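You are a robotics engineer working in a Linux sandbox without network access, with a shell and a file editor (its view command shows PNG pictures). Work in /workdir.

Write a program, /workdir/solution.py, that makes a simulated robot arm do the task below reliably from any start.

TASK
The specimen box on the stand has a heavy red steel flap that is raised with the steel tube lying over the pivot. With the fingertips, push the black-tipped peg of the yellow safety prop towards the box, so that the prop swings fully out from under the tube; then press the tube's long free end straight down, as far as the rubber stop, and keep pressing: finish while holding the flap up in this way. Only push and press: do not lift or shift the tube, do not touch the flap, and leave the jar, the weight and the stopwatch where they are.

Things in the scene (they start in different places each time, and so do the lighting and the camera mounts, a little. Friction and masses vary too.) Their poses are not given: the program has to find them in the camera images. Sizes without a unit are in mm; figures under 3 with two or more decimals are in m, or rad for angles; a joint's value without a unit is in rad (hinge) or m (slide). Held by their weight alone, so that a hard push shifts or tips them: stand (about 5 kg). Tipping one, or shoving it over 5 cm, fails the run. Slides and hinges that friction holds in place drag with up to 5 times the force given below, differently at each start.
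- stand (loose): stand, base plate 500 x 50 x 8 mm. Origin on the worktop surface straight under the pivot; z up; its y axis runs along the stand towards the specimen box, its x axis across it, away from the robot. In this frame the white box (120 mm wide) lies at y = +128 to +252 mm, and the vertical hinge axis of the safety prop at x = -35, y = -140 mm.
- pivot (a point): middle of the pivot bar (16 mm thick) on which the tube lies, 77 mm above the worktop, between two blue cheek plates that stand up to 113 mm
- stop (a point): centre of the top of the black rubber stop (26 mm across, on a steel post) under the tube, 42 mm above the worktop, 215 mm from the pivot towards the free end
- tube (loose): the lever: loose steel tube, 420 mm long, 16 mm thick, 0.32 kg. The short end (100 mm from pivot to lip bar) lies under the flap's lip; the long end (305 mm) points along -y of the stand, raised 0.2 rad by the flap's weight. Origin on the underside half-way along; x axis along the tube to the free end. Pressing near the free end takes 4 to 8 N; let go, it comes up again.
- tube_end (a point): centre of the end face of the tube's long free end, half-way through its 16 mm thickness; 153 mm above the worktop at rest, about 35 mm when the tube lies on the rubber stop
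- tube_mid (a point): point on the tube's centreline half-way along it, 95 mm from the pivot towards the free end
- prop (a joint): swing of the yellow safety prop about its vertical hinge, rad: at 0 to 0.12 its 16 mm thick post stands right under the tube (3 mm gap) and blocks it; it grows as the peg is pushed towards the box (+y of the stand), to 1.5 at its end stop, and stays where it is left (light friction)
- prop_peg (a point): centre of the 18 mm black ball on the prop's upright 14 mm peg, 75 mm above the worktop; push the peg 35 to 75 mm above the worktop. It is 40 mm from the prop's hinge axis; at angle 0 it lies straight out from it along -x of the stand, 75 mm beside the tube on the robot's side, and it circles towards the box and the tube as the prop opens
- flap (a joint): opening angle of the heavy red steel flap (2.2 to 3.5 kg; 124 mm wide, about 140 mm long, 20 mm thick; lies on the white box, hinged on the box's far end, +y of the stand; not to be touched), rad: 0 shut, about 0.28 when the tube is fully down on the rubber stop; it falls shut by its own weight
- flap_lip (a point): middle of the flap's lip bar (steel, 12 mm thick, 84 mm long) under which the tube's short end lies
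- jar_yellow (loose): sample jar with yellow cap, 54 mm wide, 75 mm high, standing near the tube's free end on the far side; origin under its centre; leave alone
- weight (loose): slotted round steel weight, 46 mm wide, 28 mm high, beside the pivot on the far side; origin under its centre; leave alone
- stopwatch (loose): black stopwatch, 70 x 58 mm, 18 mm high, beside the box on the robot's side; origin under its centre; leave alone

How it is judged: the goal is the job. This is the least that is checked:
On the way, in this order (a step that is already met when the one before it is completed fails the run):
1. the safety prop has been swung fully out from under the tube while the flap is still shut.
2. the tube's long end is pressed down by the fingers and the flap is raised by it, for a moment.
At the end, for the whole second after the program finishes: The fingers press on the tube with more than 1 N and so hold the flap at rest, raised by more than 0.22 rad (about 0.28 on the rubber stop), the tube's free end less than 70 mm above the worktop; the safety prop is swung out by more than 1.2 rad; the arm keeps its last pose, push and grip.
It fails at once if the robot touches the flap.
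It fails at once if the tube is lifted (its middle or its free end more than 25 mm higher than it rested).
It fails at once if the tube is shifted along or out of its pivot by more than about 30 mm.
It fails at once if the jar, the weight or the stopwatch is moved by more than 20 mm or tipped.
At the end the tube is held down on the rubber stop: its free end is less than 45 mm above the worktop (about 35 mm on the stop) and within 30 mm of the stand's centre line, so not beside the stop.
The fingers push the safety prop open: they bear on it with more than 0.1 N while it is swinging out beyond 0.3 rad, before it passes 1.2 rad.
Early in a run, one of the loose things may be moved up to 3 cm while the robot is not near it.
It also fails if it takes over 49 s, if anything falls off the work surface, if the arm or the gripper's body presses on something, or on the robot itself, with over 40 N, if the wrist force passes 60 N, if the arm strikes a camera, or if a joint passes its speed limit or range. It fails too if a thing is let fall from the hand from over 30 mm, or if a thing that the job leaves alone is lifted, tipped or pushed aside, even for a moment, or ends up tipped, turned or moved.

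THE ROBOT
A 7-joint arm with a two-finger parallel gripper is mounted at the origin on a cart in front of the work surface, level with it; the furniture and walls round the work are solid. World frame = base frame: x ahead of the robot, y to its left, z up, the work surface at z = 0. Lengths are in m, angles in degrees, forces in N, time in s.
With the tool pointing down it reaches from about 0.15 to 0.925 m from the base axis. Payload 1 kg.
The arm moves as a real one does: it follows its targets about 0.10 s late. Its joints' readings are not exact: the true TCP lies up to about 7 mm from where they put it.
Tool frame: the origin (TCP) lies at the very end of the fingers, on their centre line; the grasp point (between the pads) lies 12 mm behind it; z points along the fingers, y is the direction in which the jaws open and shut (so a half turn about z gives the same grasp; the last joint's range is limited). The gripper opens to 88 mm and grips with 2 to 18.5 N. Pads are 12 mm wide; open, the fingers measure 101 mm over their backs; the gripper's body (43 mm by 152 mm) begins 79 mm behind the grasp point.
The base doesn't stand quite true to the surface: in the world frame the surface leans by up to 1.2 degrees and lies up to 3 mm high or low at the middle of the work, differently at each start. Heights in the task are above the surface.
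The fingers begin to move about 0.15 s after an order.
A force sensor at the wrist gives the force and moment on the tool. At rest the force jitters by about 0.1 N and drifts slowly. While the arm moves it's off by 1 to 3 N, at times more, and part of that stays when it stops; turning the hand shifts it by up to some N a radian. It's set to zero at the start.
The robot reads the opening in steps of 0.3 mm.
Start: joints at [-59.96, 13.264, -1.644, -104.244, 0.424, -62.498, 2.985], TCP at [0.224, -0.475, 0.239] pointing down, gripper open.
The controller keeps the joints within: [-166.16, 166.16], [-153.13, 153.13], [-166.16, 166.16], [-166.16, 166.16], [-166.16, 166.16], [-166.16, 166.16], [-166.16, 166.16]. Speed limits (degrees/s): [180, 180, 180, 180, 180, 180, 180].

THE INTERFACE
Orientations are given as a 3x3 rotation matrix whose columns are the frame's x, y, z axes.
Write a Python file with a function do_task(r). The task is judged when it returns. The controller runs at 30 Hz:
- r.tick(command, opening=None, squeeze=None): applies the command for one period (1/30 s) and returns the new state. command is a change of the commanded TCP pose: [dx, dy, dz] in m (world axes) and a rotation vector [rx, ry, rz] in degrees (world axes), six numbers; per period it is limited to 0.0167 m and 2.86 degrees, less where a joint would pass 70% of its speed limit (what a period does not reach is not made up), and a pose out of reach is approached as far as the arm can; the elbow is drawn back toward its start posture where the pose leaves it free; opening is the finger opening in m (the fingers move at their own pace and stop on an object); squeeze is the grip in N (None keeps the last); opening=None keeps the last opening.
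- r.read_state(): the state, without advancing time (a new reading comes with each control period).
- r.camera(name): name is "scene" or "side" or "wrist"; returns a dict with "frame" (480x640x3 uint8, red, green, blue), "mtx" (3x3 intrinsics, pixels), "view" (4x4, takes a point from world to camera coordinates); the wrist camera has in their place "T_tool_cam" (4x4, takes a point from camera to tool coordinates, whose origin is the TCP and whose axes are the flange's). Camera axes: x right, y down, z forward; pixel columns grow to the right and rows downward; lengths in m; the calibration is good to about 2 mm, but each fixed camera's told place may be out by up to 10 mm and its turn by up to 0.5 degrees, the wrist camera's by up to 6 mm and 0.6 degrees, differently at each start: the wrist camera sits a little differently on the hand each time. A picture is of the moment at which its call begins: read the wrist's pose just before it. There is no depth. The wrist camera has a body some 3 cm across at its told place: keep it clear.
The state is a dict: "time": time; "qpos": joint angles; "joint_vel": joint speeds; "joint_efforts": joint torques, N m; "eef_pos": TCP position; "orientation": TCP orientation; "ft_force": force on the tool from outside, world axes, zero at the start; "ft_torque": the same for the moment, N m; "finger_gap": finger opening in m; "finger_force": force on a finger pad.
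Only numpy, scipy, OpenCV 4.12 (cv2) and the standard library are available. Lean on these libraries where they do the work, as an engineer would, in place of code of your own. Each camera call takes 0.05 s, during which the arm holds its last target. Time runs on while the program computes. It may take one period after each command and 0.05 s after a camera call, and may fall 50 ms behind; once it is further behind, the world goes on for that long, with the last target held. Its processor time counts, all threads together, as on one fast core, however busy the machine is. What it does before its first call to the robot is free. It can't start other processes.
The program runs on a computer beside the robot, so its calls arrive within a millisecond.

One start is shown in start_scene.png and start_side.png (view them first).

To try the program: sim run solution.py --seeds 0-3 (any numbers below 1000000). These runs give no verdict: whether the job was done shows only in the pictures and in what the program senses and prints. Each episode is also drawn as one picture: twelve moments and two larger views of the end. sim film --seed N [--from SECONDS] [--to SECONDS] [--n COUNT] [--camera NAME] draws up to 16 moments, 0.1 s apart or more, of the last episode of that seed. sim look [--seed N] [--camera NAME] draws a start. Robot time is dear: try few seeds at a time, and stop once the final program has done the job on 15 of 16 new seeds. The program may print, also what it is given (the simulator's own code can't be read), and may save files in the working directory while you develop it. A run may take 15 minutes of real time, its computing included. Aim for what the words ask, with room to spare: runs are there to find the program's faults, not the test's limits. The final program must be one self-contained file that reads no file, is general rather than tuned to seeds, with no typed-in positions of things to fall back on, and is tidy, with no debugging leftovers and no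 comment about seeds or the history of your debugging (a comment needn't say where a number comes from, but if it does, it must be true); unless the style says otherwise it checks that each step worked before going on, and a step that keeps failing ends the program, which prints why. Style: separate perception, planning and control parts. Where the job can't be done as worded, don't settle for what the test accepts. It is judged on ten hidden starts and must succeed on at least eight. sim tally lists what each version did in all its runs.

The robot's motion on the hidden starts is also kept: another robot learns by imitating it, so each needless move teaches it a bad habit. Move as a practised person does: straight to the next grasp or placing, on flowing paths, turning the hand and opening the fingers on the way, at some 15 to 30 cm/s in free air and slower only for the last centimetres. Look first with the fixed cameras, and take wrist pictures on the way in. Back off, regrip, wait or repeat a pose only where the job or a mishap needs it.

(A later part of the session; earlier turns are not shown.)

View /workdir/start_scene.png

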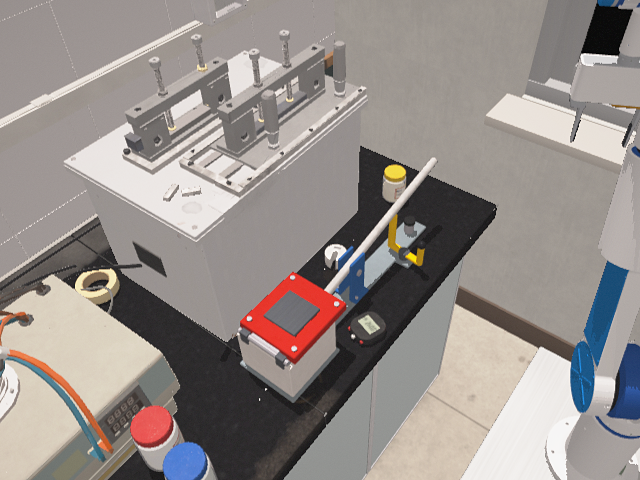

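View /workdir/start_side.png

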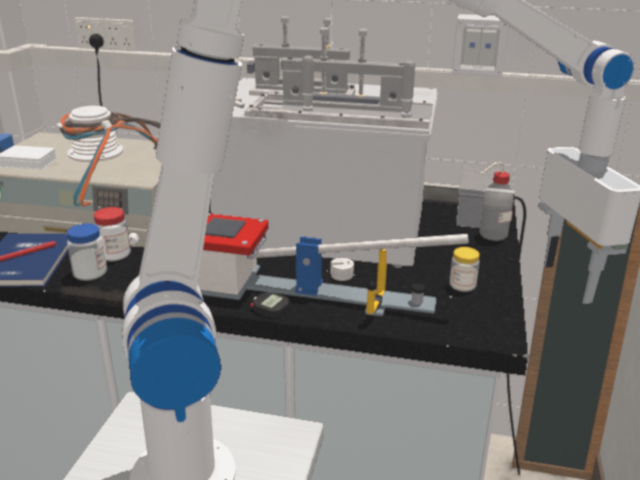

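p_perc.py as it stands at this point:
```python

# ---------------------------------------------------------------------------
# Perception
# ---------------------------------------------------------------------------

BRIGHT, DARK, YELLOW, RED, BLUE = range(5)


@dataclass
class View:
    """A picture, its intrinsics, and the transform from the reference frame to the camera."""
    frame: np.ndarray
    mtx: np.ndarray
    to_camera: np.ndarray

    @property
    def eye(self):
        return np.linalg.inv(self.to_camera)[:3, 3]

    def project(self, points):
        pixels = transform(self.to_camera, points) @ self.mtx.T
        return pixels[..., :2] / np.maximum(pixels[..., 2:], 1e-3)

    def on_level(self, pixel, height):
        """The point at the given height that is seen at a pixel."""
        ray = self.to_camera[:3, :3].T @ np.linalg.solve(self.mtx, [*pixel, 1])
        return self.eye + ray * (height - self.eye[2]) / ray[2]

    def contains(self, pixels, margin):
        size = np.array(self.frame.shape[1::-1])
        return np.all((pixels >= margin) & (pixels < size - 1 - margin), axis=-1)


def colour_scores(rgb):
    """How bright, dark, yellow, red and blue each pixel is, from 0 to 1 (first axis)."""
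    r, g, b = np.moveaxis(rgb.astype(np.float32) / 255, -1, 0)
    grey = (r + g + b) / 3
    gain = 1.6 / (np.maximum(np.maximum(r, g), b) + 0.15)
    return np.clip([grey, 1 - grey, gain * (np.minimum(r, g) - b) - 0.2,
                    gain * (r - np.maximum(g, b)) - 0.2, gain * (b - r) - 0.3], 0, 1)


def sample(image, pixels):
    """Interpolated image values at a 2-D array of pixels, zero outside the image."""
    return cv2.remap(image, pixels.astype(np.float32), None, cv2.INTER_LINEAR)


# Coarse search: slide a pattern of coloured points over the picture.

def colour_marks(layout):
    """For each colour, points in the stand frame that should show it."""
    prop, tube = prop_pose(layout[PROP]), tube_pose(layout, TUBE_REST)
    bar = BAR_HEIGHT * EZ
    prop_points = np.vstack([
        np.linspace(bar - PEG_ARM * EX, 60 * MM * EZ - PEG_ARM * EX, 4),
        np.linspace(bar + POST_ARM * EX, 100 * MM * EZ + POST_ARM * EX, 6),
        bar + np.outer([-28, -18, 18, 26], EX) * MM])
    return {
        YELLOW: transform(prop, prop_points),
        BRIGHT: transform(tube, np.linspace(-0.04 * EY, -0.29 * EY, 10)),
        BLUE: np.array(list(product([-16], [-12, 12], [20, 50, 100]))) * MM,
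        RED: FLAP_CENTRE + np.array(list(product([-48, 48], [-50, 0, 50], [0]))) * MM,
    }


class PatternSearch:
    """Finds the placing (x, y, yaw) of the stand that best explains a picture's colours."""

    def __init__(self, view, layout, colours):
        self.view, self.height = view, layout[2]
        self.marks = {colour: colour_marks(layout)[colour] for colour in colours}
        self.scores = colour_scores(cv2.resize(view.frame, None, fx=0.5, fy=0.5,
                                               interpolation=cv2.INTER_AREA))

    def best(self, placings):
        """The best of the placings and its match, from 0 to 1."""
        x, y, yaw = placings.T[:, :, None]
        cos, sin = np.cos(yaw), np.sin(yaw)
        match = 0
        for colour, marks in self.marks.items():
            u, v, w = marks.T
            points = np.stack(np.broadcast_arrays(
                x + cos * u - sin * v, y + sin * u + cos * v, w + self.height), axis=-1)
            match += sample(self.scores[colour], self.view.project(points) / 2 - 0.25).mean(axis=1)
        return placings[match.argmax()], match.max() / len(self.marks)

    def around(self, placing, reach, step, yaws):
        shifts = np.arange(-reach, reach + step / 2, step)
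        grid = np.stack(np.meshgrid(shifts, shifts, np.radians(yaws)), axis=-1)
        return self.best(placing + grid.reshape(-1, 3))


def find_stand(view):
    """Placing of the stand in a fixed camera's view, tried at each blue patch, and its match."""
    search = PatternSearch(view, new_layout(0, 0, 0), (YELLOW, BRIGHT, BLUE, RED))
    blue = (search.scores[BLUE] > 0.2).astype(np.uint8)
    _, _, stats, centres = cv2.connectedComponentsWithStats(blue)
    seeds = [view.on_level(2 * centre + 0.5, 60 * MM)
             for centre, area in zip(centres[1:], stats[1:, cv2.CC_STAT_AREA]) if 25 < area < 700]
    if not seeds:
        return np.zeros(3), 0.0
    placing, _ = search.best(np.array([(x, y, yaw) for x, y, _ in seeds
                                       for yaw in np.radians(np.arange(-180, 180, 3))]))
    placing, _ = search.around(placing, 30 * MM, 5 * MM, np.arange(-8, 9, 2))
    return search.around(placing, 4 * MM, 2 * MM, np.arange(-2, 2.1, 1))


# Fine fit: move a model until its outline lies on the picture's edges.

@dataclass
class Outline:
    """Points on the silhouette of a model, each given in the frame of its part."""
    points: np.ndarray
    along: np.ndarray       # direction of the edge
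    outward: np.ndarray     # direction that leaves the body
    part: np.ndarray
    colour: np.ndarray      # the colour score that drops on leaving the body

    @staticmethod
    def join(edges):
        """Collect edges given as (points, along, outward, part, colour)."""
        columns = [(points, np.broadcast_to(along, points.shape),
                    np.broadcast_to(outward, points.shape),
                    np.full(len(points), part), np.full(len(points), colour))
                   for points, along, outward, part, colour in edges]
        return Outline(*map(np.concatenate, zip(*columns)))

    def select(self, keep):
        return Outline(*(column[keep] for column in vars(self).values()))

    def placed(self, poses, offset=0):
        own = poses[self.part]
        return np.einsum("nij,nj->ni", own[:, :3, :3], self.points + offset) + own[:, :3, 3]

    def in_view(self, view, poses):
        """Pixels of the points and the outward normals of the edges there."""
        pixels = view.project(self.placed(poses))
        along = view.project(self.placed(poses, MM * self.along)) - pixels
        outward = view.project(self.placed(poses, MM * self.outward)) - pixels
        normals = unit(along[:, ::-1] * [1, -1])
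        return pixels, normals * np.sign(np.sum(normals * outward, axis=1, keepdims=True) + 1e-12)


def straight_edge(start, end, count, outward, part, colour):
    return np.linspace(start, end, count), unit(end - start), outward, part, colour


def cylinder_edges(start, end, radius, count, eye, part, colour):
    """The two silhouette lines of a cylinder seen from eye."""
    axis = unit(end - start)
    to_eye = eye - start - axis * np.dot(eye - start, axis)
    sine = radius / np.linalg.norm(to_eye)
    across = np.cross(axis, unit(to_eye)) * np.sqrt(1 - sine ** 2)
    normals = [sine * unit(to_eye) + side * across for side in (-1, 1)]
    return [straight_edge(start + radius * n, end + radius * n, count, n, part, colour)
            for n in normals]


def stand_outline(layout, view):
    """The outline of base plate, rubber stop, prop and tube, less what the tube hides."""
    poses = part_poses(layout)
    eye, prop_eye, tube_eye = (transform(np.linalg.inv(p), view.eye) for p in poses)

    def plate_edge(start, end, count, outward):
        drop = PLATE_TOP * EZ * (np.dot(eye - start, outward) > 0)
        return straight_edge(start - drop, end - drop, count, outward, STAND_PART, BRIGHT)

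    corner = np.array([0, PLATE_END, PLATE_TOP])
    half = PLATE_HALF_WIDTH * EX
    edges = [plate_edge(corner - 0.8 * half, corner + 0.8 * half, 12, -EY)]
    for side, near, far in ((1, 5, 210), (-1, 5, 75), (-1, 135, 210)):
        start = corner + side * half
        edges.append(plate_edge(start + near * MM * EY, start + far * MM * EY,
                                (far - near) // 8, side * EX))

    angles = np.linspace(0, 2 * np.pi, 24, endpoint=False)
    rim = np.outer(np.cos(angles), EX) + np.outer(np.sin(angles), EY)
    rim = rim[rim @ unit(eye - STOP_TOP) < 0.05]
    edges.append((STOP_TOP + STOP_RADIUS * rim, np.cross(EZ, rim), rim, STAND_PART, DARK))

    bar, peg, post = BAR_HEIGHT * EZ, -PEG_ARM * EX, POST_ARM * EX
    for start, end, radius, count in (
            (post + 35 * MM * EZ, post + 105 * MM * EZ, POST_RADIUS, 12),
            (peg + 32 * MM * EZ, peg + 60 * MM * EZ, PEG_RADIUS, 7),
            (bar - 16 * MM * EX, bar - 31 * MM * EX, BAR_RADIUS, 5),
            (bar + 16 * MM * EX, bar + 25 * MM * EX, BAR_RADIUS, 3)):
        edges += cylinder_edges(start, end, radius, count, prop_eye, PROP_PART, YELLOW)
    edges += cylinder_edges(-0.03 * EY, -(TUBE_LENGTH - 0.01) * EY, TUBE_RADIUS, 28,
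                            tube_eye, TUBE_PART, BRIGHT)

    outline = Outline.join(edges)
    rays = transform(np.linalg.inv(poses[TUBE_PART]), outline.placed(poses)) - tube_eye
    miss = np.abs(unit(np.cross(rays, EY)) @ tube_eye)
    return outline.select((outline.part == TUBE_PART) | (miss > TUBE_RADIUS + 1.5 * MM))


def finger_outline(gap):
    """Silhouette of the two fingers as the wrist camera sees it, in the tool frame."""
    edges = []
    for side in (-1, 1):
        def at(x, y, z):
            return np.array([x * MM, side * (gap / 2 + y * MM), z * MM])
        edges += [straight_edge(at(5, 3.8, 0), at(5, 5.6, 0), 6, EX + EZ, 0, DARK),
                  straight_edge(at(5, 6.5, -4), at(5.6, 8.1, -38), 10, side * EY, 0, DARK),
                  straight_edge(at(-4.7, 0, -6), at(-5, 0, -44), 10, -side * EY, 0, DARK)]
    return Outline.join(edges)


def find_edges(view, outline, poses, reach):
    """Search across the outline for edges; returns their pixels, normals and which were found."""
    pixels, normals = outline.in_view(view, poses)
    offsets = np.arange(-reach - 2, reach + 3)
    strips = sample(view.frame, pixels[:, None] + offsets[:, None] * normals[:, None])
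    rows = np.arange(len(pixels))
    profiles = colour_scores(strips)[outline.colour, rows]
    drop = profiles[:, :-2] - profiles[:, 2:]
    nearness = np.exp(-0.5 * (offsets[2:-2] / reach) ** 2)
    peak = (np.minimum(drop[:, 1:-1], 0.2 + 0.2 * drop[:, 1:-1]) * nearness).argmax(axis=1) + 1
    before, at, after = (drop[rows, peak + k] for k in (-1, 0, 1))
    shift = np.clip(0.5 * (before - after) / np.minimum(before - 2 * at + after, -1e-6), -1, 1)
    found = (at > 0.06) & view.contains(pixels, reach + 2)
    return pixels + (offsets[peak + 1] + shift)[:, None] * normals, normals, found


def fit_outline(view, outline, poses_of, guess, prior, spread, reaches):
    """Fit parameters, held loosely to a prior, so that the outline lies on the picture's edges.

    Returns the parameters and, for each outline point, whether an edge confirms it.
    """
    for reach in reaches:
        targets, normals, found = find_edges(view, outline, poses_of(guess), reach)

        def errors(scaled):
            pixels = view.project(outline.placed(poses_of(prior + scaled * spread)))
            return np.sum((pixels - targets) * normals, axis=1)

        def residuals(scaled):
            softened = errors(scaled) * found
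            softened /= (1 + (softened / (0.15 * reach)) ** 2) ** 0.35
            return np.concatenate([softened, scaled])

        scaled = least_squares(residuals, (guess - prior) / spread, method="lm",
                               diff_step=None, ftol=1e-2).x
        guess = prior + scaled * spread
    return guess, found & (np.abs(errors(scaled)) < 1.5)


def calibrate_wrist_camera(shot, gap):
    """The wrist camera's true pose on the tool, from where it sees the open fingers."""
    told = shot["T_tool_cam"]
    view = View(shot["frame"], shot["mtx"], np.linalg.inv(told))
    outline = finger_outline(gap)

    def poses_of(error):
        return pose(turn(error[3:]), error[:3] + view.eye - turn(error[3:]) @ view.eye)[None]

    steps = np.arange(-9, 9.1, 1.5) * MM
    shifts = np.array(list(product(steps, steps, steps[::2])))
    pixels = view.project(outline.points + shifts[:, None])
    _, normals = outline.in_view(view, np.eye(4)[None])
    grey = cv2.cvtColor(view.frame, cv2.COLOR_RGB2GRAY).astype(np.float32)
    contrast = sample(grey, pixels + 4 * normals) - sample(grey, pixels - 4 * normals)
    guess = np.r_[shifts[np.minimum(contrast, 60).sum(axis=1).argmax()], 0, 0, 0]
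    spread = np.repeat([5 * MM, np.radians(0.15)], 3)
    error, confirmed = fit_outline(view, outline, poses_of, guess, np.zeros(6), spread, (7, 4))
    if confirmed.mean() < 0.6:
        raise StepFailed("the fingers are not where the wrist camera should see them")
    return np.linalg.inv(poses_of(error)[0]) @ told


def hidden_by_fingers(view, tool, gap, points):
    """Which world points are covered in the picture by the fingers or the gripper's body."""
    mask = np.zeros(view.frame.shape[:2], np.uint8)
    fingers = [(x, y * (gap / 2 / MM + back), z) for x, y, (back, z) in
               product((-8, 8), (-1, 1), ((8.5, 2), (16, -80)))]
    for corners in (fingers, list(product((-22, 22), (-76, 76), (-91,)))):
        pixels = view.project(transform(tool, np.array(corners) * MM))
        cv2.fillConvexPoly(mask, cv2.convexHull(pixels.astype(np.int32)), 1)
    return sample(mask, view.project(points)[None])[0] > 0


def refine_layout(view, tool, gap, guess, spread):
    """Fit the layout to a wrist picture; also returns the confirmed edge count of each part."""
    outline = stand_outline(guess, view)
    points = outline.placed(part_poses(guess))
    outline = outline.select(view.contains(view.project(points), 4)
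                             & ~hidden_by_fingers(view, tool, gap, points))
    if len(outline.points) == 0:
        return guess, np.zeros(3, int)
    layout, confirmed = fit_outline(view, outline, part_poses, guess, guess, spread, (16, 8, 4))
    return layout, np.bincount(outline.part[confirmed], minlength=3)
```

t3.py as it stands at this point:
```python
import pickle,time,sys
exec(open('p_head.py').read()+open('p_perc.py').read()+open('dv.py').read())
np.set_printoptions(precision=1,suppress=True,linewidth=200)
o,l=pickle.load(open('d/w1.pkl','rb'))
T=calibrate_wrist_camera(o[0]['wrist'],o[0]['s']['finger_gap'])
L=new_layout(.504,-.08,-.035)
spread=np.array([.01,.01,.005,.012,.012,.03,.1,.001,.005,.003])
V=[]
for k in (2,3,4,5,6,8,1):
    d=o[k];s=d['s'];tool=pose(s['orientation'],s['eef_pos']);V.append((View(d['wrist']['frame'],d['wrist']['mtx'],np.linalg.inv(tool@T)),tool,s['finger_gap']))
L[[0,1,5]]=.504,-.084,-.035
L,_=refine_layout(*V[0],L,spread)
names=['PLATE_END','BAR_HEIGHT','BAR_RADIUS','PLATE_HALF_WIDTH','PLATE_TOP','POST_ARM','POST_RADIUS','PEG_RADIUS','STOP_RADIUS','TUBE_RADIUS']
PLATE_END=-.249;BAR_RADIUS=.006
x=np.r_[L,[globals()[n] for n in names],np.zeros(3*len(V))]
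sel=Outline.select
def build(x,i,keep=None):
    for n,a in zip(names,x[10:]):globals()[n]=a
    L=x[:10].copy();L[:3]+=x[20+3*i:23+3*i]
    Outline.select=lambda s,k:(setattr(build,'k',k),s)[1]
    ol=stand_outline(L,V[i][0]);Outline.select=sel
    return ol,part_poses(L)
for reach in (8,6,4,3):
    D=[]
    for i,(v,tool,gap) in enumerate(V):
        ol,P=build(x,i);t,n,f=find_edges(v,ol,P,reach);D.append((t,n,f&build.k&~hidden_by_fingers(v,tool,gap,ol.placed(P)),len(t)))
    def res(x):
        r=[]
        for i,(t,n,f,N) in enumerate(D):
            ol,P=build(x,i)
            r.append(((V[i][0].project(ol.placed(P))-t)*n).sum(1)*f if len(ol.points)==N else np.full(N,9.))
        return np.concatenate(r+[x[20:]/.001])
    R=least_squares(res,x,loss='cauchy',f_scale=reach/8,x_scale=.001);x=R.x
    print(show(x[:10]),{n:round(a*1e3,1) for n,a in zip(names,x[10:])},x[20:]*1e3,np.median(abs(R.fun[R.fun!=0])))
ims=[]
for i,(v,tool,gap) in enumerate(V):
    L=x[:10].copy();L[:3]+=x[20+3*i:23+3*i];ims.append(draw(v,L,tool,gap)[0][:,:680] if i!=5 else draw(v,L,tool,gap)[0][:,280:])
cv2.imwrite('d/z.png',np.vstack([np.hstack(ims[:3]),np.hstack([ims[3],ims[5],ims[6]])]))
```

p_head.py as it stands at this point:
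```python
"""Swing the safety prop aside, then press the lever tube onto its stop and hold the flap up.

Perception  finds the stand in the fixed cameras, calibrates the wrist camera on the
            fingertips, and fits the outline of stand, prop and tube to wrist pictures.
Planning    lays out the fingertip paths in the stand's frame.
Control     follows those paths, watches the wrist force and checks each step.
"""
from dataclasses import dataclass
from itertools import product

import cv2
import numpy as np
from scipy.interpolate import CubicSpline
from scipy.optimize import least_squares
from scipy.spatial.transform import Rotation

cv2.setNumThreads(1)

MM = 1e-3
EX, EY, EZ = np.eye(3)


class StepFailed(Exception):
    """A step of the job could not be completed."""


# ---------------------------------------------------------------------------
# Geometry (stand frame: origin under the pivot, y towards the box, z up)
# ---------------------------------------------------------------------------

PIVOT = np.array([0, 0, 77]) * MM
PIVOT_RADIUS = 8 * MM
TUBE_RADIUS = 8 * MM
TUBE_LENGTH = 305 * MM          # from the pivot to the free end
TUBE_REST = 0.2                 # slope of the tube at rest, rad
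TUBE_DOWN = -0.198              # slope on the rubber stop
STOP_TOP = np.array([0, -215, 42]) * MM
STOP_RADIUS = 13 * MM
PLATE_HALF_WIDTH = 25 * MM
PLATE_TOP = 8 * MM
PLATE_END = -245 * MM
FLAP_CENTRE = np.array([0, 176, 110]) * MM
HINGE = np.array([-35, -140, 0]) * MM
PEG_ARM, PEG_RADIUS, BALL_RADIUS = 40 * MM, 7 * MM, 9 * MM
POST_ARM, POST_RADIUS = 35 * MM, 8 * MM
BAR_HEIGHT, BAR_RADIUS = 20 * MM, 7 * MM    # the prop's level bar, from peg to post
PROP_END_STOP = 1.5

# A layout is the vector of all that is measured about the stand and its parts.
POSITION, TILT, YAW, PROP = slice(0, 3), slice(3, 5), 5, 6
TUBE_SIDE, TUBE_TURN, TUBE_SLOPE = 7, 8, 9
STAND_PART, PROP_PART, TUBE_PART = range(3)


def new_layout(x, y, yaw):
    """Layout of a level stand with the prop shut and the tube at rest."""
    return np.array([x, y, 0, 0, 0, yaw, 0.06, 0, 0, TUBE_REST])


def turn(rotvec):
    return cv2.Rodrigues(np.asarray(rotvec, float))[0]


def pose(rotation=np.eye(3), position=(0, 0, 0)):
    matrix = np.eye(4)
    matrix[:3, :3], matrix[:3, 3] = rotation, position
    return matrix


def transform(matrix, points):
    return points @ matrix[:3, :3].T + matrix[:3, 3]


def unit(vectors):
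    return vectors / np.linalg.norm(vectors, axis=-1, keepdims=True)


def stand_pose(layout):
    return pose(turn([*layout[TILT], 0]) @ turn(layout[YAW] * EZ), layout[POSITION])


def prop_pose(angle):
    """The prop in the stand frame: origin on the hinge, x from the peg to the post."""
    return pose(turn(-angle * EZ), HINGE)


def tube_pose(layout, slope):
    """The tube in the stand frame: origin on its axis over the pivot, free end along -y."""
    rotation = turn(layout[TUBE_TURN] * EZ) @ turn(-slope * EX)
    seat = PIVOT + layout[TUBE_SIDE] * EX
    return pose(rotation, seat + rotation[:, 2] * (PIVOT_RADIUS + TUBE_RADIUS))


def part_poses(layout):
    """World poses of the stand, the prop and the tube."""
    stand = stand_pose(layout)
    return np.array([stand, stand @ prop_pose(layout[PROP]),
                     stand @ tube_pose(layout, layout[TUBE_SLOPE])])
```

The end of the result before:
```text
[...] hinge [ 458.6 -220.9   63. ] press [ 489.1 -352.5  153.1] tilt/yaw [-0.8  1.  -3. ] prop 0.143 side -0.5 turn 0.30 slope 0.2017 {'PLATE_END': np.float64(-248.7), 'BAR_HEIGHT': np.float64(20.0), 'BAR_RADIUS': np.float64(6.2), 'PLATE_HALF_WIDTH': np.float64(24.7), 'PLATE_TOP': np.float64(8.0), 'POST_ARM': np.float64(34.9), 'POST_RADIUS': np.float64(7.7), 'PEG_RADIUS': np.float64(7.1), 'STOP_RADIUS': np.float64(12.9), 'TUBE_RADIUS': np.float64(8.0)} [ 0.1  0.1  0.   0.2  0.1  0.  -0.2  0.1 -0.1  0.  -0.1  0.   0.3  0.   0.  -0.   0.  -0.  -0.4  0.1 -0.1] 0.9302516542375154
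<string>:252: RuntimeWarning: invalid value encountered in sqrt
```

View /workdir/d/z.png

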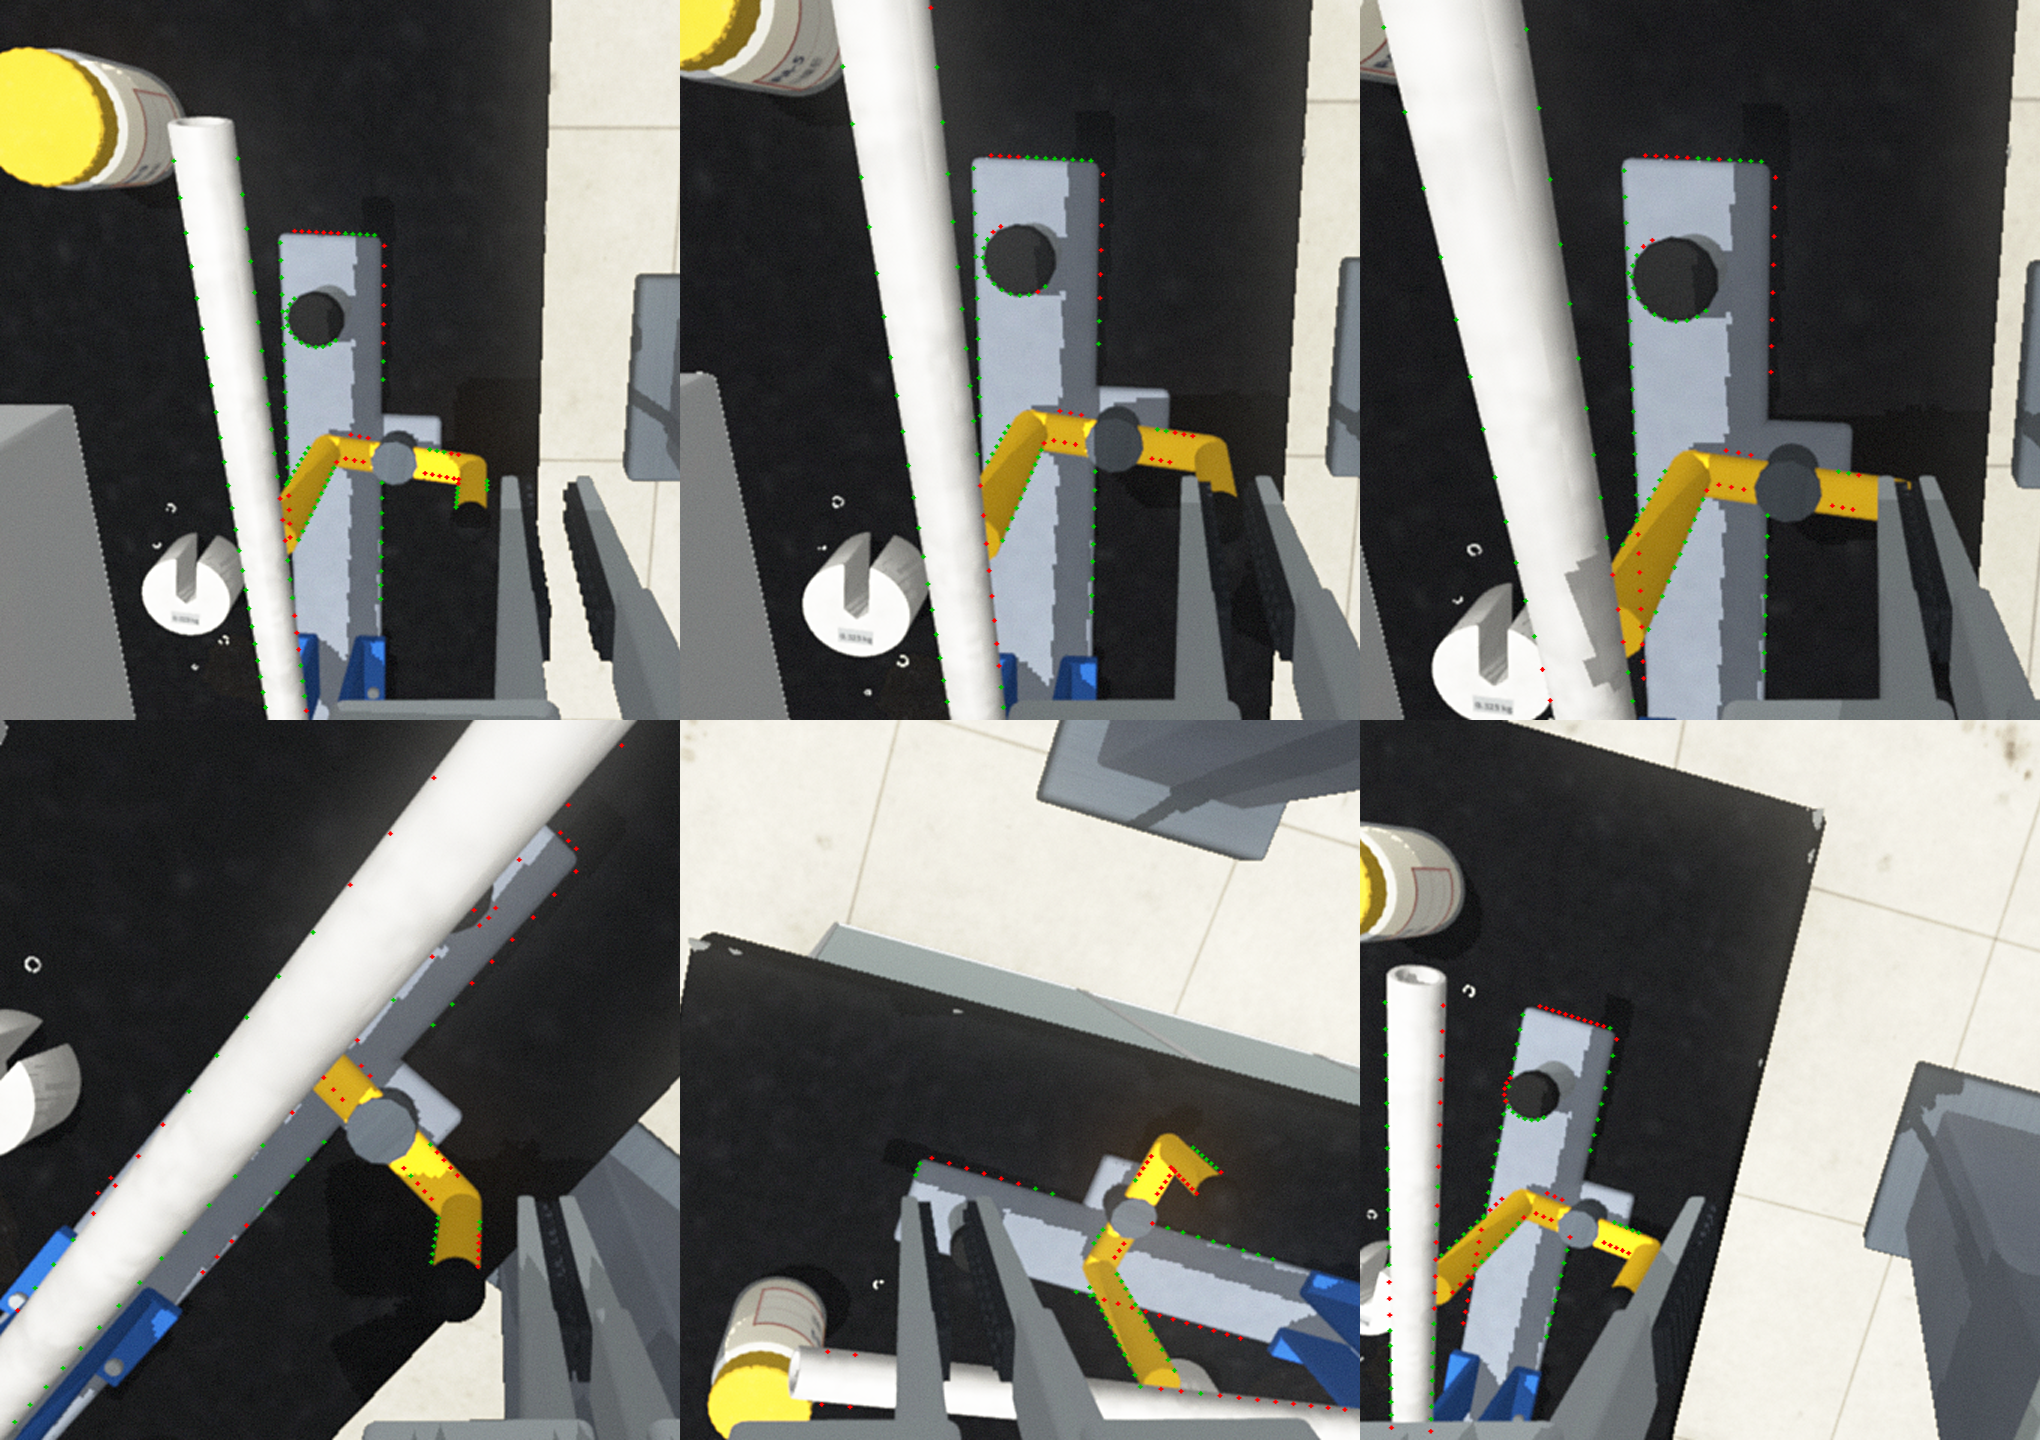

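```bash
cd /workdir; python3 - <<'E'
s=open('p_perc.py').read()
s=s.replace("""    angles = np.linspace(0, 2 * np.pi, 24, endpoint=False)
""","""    away = STOP_TOP - eye
    angles = np.arctan2(away[1], away[0]) + np.linspace(-1.7, 1.7, 16)
""").replace("    rim = rim[rim @ unit(eye - STOP_TOP) < 0.05]\n","")
open('p_perc.py','w').write(s)
E
sed -i 's/round(a\*1e3,1)/round(float(a)*1e3,1)/; s/(8,6,4,3)/(10,8,6,4,3)/; s/f_scale=reach\/8/f_scale=reach\/5/' t3.py; python3 t3.py
```

View /workdir/d/z.png

```text
hinge [ 459.1 -219.9   61.1] press [ 490.5 -351.9  149.6] tilt/yaw [-0.4  1.1 -2.4] prop 0.105 side 0.5 turn -0.06 slope 0.1987 {'PLATE_END': -249.3, 'BAR_HEIGHT': 23.9, 'BAR_RADIUS': 7.8, 'PLATE_HALF_WIDTH': 24.3, 'PLATE_TOP': 8.3, 'POST_ARM': 35.2, 'POST_RADIUS': 7.6, 'PEG_RADIUS': 7.3, 'STOP_RADIUS': 12.1, 'TUBE_RADIUS': 8.2} [ 0.2  0.2 -0.2  0.  -0.2  0.4 -0.1 -0.2  0.5 -0.4  0.2  0.4  0.2 -0.2 -0.   0.4 -0.8 -0.4 -0.3  1.2 -0.6] 0.29831712799756305
hinge [ 459.1 -219.8   60.9] press [ 490.6 -351.8  149.3] tilt/yaw [-0.5  1.1 -2.4] prop 0.104 side 0.6 turn -0.07 slope 0.1979 {'PLATE_END': -249.3, 'BAR_HEIGHT': 24.0, 'BAR_RADIUS': 7.8, 'PLATE_HALF_WIDTH': 24.2, 'PLATE_TOP': 8.6, 'POST_ARM': 35.2, 'POST_RADIUS': 7.6, 'PEG_RADIUS': 7.3, 'STOP_RADIUS': 12.1, 'TUBE_RADIUS': 8.2} [ 0.2  0.2 -0.1  0.1 -0.2  0.4 -0.1 -0.2  0.6 -0.5  0.2  0.1  0.2 -0.2 -0.1  0.4 -0.7 -0.4 -0.3  1.2 -0.5] 0.25563495616445253
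hinge [ 459.1 -219.8   60.9] press [ 490.6 -351.8  149.2] tilt/yaw [-0.5  1.1 -2.4] prop 0.104 side 0.6 turn -0.06 slope 0.1973 {'PLATE_END': -249.3, 'BAR_HEIGHT': 24.0, 'BAR_RADIUS': 7.8, 'PLATE_HALF_WIDTH': 24.2, 'PLATE_TOP': 8.6, 'POST_ARM': 35.2, 'POST_RADIUS': 7.6, 'PEG_RADIUS': 7.3, 'STOP_RADIUS': 12.1, 'TUBE_RADIUS': 8.2} [ 0.2  0.2 -0.1  0.1 -0.1  0.4 -0.1 -0.2  0.6 -0.5  0.3  0.   0.2 -0.2 -0.1  0.4 -0.8 -0.3 -0.3  1.2 -0.4] 0.24389434457677184
hinge [ 459.1 -219.8   61. ] press [ 490.6 -351.9  149.1] tilt/yaw [-0.5  1.1 -2.4] prop 0.104 side 0.5 turn -0.05 slope 0.1965 {'PLATE_END': -249.3, 'BAR_HEIGHT': 24.0, 'BAR_RADIUS': 7.8, 'PLATE_HALF_WIDTH': 24.2, 'PLATE_TOP': 8.5, 'POST_ARM': 35.2, 'POST_RADIUS': 7.6, 'PEG_RADIUS': 7.3, 'STOP_RADIUS': 12.1, 'TUBE_RADIUS': 8.2} [ 0.2  0.3 -0.1  0.1 -0.1  0.4 -0.1 -0.2  0.6 -0.5  0.3 -0.   0.1 -0.2 -0.1  0.3 -0.8 -0.2 -0.2  1.3 -0.4] 0.21845165016185725
hinge [ 459.1 -219.8   61.1] press [ 490.6 -351.9  149.1] tilt/yaw [-0.5  1.1 -2.4] prop 0.104 side 0.5 turn -0.04 slope 0.1957 {'PLATE_END': -249.3, 'BAR_HEIGHT': 24.0, 'BAR_RADIUS': 7.8, 'PLATE_HALF_WIDTH': 24.2, 'PLATE_TOP': 8.3, 'POST_ARM': 35.2, 'POST_RADIUS': 7.6, 'PEG_RADIUS': 7.2, 'STOP_RADIUS': 12.0, 'TUBE_RADIUS': 8.2} [ 0.2  0.3 -0.1  0.1 -0.1  0.4 -0.1 -0.2  0.6 -0.5  0.3 -0.   0.1 -0.1 -0.1  0.3 -0.9 -0.1 -0.2  1.3 -0.4] 0.20536923503284576
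<string>:252: RuntimeWarning: invalid value encountered in sqrt
```

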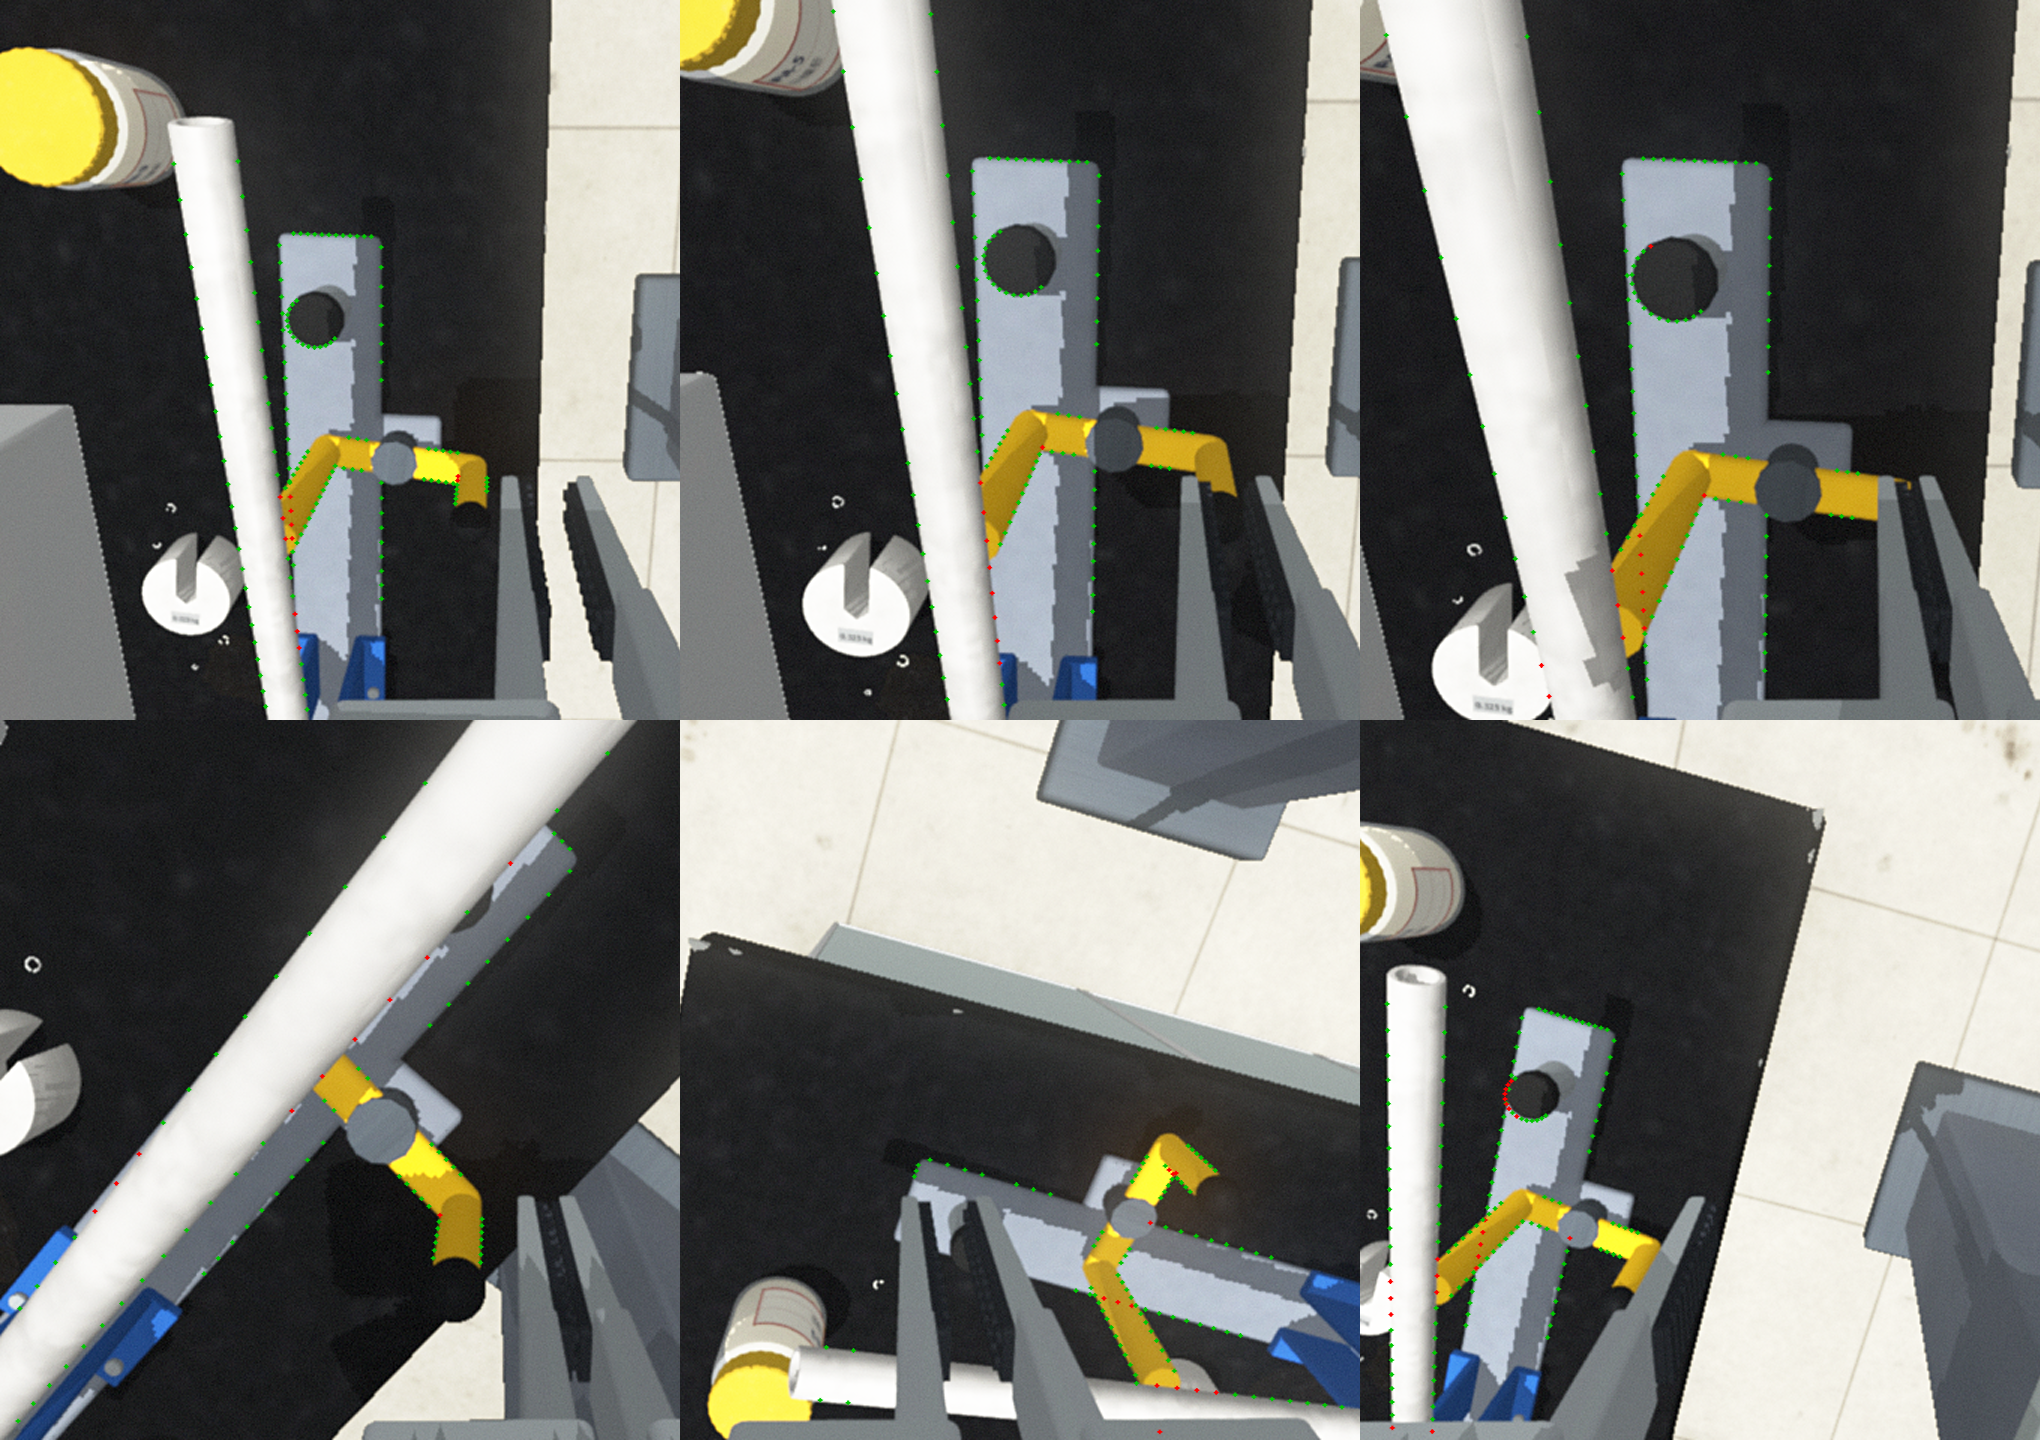

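```bash
cd /workdir; python3 - <<'E'
s=open('p_head.py').read()
s=s.replace("STOP_RADIUS = 13 * MM","STOP_RADIUS = 12.3 * MM         # of its top face").replace("PLATE_HALF_WIDTH = 25 * MM","PLATE_HALF_WIDTH = 24.4 * MM    # of its top face").replace("-245 * MM","-249.3 * MM").replace("20 * MM, 7 * MM    #","24 * MM, 7.8 * MM  #")
open('p_head.py','w').write(s)
s=open('p_perc.py').read()
s=s.replace("""method="lm",
                               diff_step=None, ftol=1e-2).x""","""method="lm", ftol=1e-2).x""")
s=s.replace("peg + 32 * MM * EZ","peg + 38 * MM * EZ").replace("post + 35 * MM * EZ","post + 40 * MM * EZ")
i=s.index("def refine_layout")
s=s[:i]+'''def seen_prop_angle(view, layout):
    """The prop angle that puts the most of the prop on yellow."""
    angles = np.arange(0, PROP_END_STOP + 0.01, 0.05)
    marks = np.array([transform(prop_pose(angle), PROP_MARKS) for angle in angles])
    pixels = view.project(transform(stand_pose(layout), marks))
    return angles[colour_scores(sample(view.frame, pixels))[YELLOW].sum(axis=1).argmax()]


class Perception:
    """Keeps the best estimate of the layout, in the world frame as the arm's joints report it."""

    # How far each entry of the layout is expected to lie from its guess.
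    SPREAD = np.array([0.01, 0.01, 0.005, 0.012, 0.012, 0.03, 0.1, 0.001, 0.005, 0.002])

    def __init__(self, robot):
        self.robot = robot
        self.layout = self._survey()
        gap = robot.read_state()["finger_gap"]
        self.mount = calibrate_wrist_camera(robot.camera("wrist"), gap)

    def _survey(self):
        """Rough layout from the fixed cameras."""
        shots = [self.robot.camera(name) for name in ("scene", "side")]
        results = [find_stand(View(s["frame"], s["mtx"], s["view"])) for s in shots]
        best, match = max(results, key=lambda result: result[1])
        if match < 0.35:
            raise StepFailed("the fixed cameras do not show the stand")
        agreeing = [placing for placing, _ in results
                    if np.all(np.abs(placing - best) < [0.05, 0.05, 0.15])]
        return new_layout(*np.mean(agreeing, axis=0))

    def look(self, search):
        """Update the layout from a wrist picture; False if the picture does not confirm it.

        With search, the stand may lie some centimetres from where it was last seen.
        """
        state = self.robot.read_state()
        shot = self.robot.camera("wrist")
        tool = pose(state["orientation"], state["eef_pos"])
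        view = View(shot["frame"], shot["mtx"], np.linalg.inv(tool @ self.mount))

        guess = self.layout.copy()
        if search:
            pattern = PatternSearch(view, guess, (YELLOW, BRIGHT))
            guess[PLACING], _ = pattern.around(guess[PLACING], 56 * MM, 4 * MM, np.arange(-6, 7, 2))
        guess[PROP] = seen_prop_angle(view, guess)

        outline = stand_outline(guess, view)
        points = outline.placed(part_poses(guess))
        outline = outline.select(view.contains(view.project(points), 4)
                                 & ~hidden_by_fingers(view, tool, state["finger_gap"], points))
        visible = np.bincount(outline.part, minlength=3)
        if visible.min() < 10:
            return False
        layout, confirmed = fit_outline(view, outline, part_poses, guess, guess, self.SPREAD,
                                        (16, 8, 4))
        if np.any(np.bincount(outline.part[confirmed], minlength=3) < 0.5 * visible):
            return False
        self.layout = layout
        return True

'''
a=s.index("def colour_marks");b=s.index("        BRIGHT: transform(tube")
s=s[:a]+'''PROP_MARKS = np.vstack([
    np.linspace([-PEG_ARM, 0, BAR_HEIGHT], [-PEG_ARM, 0, 60 * MM], 4),
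    np.linspace([POST_ARM, 0, BAR_HEIGHT], [POST_ARM, 0, 100 * MM], 6),
    BAR_HEIGHT * EZ + np.outer([-28, -18, 18, 26], EX) * MM])


def colour_marks(layout):
    """For each colour, points in the stand frame that should show it."""
    tube = tube_pose(layout, TUBE_REST)
    return {
        YELLOW: transform(prop_pose(layout[PROP]), PROP_MARKS),
'''+s[b:]
open('p_perc.py','w').write(s)
s=open('p_head.py').read()
s=s.replace("TUBE_SIDE, TUBE_TURN, TUBE_SLOPE = 7, 8, 9\n","TUBE_SIDE, TUBE_TURN, TUBE_SLOPE = 7, 8, 9\nPLACING = [0, 1, YAW]\n")
open('p_head.py','w').write(s)
E
cat > p_plan.py <<'E'

# ---------------------------------------------------------------------------
# Planning (a path is a row per control period: x, y, z and hand yaw in the stand frame)
# ---------------------------------------------------------------------------

PERIOD = 1 / 30
ACCELERATION = 0.7
FREE_SPEED, PUSH_SPEED, TOUCH_SPEED, PRESS_SPEED, FEEL_SPEED = 0.26, 0.07, 0.05, 0.12, 0.015

# At yaw 0 the fingers point down, the jaws lie across the tube and the camera faces the box.
HAND_DOWN = np.array([[0, -1, 0], [-1, 0, 0], [0, 0, -1.0]])
PUSH_YAW = np.radians(35)       # keeps the gripper's wide body over the low part of the tube
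PUSH_HEIGHT = 55 * MM
PUSH_LAG = BALL_RADIUS + 8.5 * MM   # from the shut fingers' centre line to the peg's
PUSH_ANGLE = PROP_END_STOP - 0.04
PRESS_ARM = TUBE_LENGTH - 25 * MM
PRESS_GAP = 7 * MM              # the round tube seats between the parted fingertips
PRESS_SEAT = 7 * MM             # from the tube's axis to the fingertips so seated


def timed_path(waypoints):
    """A smooth path through waypoints (position, yaw, speed), from rest to the last speed."""
    positions, yaws, speeds = (np.array(column) for column in zip(*waypoints))
    knots = np.r_[0, np.cumsum(np.linalg.norm(np.diff(positions, axis=0), axis=1))]
    curve = CubicSpline(knots, positions, bc_type="natural")
    u = np.linspace(0, knots[-1], 400)
    steps = np.linalg.norm(np.diff(curve(u), axis=0), axis=1)
    bend = np.linalg.norm(curve(u, 2), axis=1) + 1e-6
    squared = np.minimum(np.interp(u, knots, speeds ** 2), ACCELERATION / bend)
    squared[0] = 0
    gain = 2 * ACCELERATION * np.r_[0, np.cumsum(steps)]
    squared = np.minimum.accumulate(squared - gain) + gain
    squared = np.minimum.accumulate((squared + gain)[::-1])[::-1] - gain
    speed = np.sqrt(np.maximum(squared, 0))
    times = np.r_[0, np.cumsum(2 * steps / (speed[1:] + speed[:-1]))]
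    at = np.interp(np.linspace(0, times[-1], int(times[-1] / PERIOD) + 2)[1:], times, u)
    return np.column_stack([curve(at), PchipInterpolator(knots, yaws)(at)])


def push_point(angle):
    """Where the fingertips are when they have pushed the prop to this angle."""
    return transform(prop_pose(angle), np.array([-PEG_ARM, -PUSH_LAG, PUSH_HEIGHT]))


def press_point(layout, slope):
    """Where the fingertips are when they hold the tube at this slope."""
    return transform(tube_pose(layout, slope), -PRESS_ARM * EY) + PRESS_SEAT * EZ


def plan_push(position, yaw):
    """Glide down behind the peg and carry on along its arc."""
    behind = push_point(0)
    return timed_path([
        (position, yaw, FREE_SPEED),
        (behind + np.array([-35, -75, 70]) * MM, PUSH_YAW, FREE_SPEED),
        (behind + np.array([-4, -24, 12]) * MM, PUSH_YAW, 0.12),
        *[(push_point(angle), PUSH_YAW, PUSH_SPEED) for angle in np.linspace(0, 1.25, 6)],
        (push_point(PUSH_ANGLE), PUSH_YAW, 0.01)])


def plan_press(position, yaw, layout):
    """Rise from the peg, arch over to the tube's free end and press it nearly to the stop."""
    top = press_point(layout, TUBE_REST)
    return timed_path([
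        (position, yaw, FREE_SPEED),
        (position + np.array([-12, -12, 35]) * MM, yaw, FREE_SPEED),
        (top + np.array([-52, 85, 8]) * MM, yaw / 2, FREE_SPEED),
        (top + np.array([-16, 22, 36]) * MM, 0, FREE_SPEED),
        (top + np.array([-1, 2, 20]) * MM, 0, 0.1),
        (top + 5 * MM * EZ, 0, TOUCH_SPEED),
        (press_point(layout, TUBE_REST - 0.015), 0, TOUCH_SPEED),
        *[(press_point(layout, slope), 0, PRESS_SPEED) for slope in (0.12, 0, -0.1)],
        (press_point(layout, TUBE_DOWN + 0.025), 0, FEEL_SPEED)])

E
sed -i 's/import CubicSpline/import CubicSpline, PchipInterpolator/' p_head.py
cat > t4.py <<'E'
exec(open('p_head.py').read()+open('p_perc.py').read()+open('p_plan.py').read())
np.set_printoptions(precision=1,suppress=True,linewidth=200)
L=new_layout(0,0,0)
def clear(row,gap):
    T=pose(turn(row[3]*EZ)@HAND_DOWN,row[:3]);Ti=np.linalg.inv(T)
    tube=transform(Ti,transform(tube_pose(L,.2),np.outer(np.linspace(-.305,.1,300),EY)))
    def box(p,lo,hi): return np.linalg.norm(np.maximum(np.maximum(np.array(lo)*MM-p,p-np.array(hi)*MM),0),axis=1).min()*1e3
    post=transform(Ti,transform(prop_pose(1.46),np.array([[.035,0,z] for z in np.linspace(.02,.115,20)])))
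    return box(tube,(-22,-76,-160),(22,76,-91))-8, box(tube,(-7,-12,-80),(7,12,0))-8, np.linalg.norm(tube-[.075,-.02,-.146],axis=1).min()*1e3-8-20, box(post,(-7,-12,-80),(7,12,0))-8
a=plan_push(np.array([-.28,-.39,.24]),np.radians(25));b=plan_press(a[-1,:3],a[-1,3],L)
for P in (a,b):
    print(len(P)/30)
    for i in range(1,len(P),3): print(i,P[i,:3]*1e3,round(np.degrees(P[i,3])),round(np.linalg.norm(P[i,:3]-P[i-1,:3])*3e3,1),np.array(clear(P[i],0)))
E
python3 t4.py
```

```text
2.933333333333333
1 [-278.8 -389.   239.5] 25 2.8 [271.7 286.3 332.1 329.8]
4 [-273. -384.  237.] 26 10.5 [264.3 278.6 324.1 321.8]
7 [-262.  -374.7  232.2] 27 17.5 [250.8 264.3 309.2 306.7]
10 [-246.  -361.1  225.1] 28 24.5 [231.5 243.8 287.8 284.7]
13 [-227.4 -345.2  216.4] 29 26.0 [209.6 220.1 263.2 258.8]
16 [-209.  -329.2  207.3] 31 26.0 [188.8 197.2 239.  233. ]
19 [-191.  -313.3  197.4] 32 26.0 [169.4 175.4 215.4 207.1]
22 [-173.6 -297.4  186.5] 33 26.0 [151.5 155.1 192.2 181.2]
25 [-156.8 -281.7  174.5] 34 26.0 [134.9 136.9 169.6 155.5]
28 [-140.9 -266.1  161.1] 34 26.0 [118.1 119.8 147.6 130.2]
31 [-126.2 -250.8  146.1] 35 26.0 [100.9 104.3 126.2 105.7]
34 [-112.9 -236.   129.3] 35 26.0 [ 83.   91.1 105.6  83.2]
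37 [-101.8 -222.2  111.6] 35 24.0 [65.2 80.  87.  65.1]
40 [ -93.3 -209.9   95.6] 35 20.8 [49.9 71.5 71.7 51.1]
43 [ -86.8 -198.4   82.5] 35 17.6 [37.8 64.9 59.5 39.4]
46 [ -81.7 -187.8   72.3] 35 14.5 [29.  59.9 50.5 30.6]
49 [ -77.8 -178.6   64.8] 35 11.7 [22.9 56.  44.1 25. ]
52 [ -75.2 -169.9   59.2] 35 10.1 [18.8 53.3 39.8 22.8]
55 [ -74.4 -161.7   55.8] 35 8.3 [17.1 52.6 38.  24.7]
58 [ -75.8 -154.6   54.8] 35 7.0 [17.7 53.9 38.7 29.5]
61 [ -77.9 -148.    55. ] 35 7.0 [19.4 56.  40.7 35.2]
64 [ -78.7 -141.    55. ] 35 7.0 [21.  56.9 42.3 40.6]
67 [ -78.2 -134.1   55. ] 35 7.0 [22.2 56.4 43.5 45.5]
70 [ -76.7 -127.2   55. ] 35 7.0 [23.4 54.9 44.4 50.1]
73 [ -74.2 -120.7   55. ] 35 7.0 [24.3 52.3 45.1 54. ]
76 [ -70.6 -114.7   55. ] 35 7.0 [25.  48.8 45.7 56.8]
79 [ -66.1 -109.3   55. ] 35 7.0 [25.4 44.3 46.2 58.7]
82 [ -61.2 -105.2   55. ] 35 5.8 [25.6 39.4 46.7 59.4]
85 [ -57.9 -102.9   55. ] 35 3.1 [25.6 36.  47.2 59.6]
2.7333333333333334
1 [ -57.4 -102.6   56.4] 35 2.9 [27.  35.5 48.7 59.7]
4 [ -60.3 -104.6   63.7] 35 10.4 [34.  38.4 55.4 59.3]
7 [ -65.2 -108.9   77.3] 35 17.4 [47.1 43.4 68.  58.5]
10 [ -70.  -117.7   96.6] 35 23.4 [64.6 48.2 85.4 54. ]
13 [ -70.2 -132.8  116.8] 32 26.0 [ 80.7  48.3 101.9  41.4]
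16 [ -65.9 -151.   134.7] 27 26.0 [ 93.   45.  114.9  28.8]
19 [ -58.9 -170.2  150.7] 22 26.0 [103.2  42.2 125.6  30.4]
22 [ -50.5 -189.5  165.9] 17 26.0 [112.9  41.5 135.7  44.1]
25 [ -41.  -208.9  180.4] 10 26.0 [121.9  43.2 146.1  62. ]
28 [ -30.1 -228.   190.1] 3 22.3 [126.7  43.5 155.1  80.2]
31 [ -19.4 -244.4  192.1] 0 18.7 [125.1  39.5 158.4  91.4]
34 [  -9.5 -258.   187.9] 0 16.8 [118.6  32.1 156.7  97.9]
37 [  -2.7 -267.   179.8] 0 12.8 [109.7  22.3 151.5 100.3]
40 [  -0.2 -270.4  170.5] 0 9.0 [100.3  12.5 143.8  98.2]
43 [   0.  -271.1  163.1] 0 6.6 [ 92.9   5.2 137.   95.2]
46 [  -0.  -271.4  157.8] 0 5.0 [ 87.6  -0.1 132.1  93.2]
49 [  -0.  -272.   152.9] 0 5.0 [ 82.6  -5.1 127.7  91.7]
52 [   0.  -273.   147.2] 0 6.6 [ 77.   -8.  122.7  90.6]
55 [   0.  -274.9  138.6] 0 9.9 [ 68.4  -8.  115.5  90. ]
58 [  -0.  -277.2  127.3] 0 12.0 [ 57.   -8.  106.1  90.1]
61 [  -0.  -278.8  115.4] 0 12.0 [45.1 -8.  96.3 90.9]
64 [  -0.  -279.8  103.5] 0 12.0 [33.2 -8.  86.6 91.9]
67 [   0.  -280.3   91.5] 0 12.0 [21.2 -8.  77.1 92.4]
70 [   0.  -280.4   79.5] 0 12.0 [ 9.2 -8.  67.8 92.5]
73 [  -0.  -280.    67.8] 0 11.3 [-2.5 -7.1 59.  92. ]
76 [  -0.  -279.3   58.8] 0 7.8 [-8.   1.5 52.5 91.3]
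79 [  -0.  -278.7   53.3] 0 4.4 [-8.   6.8 48.7 90.8]
```

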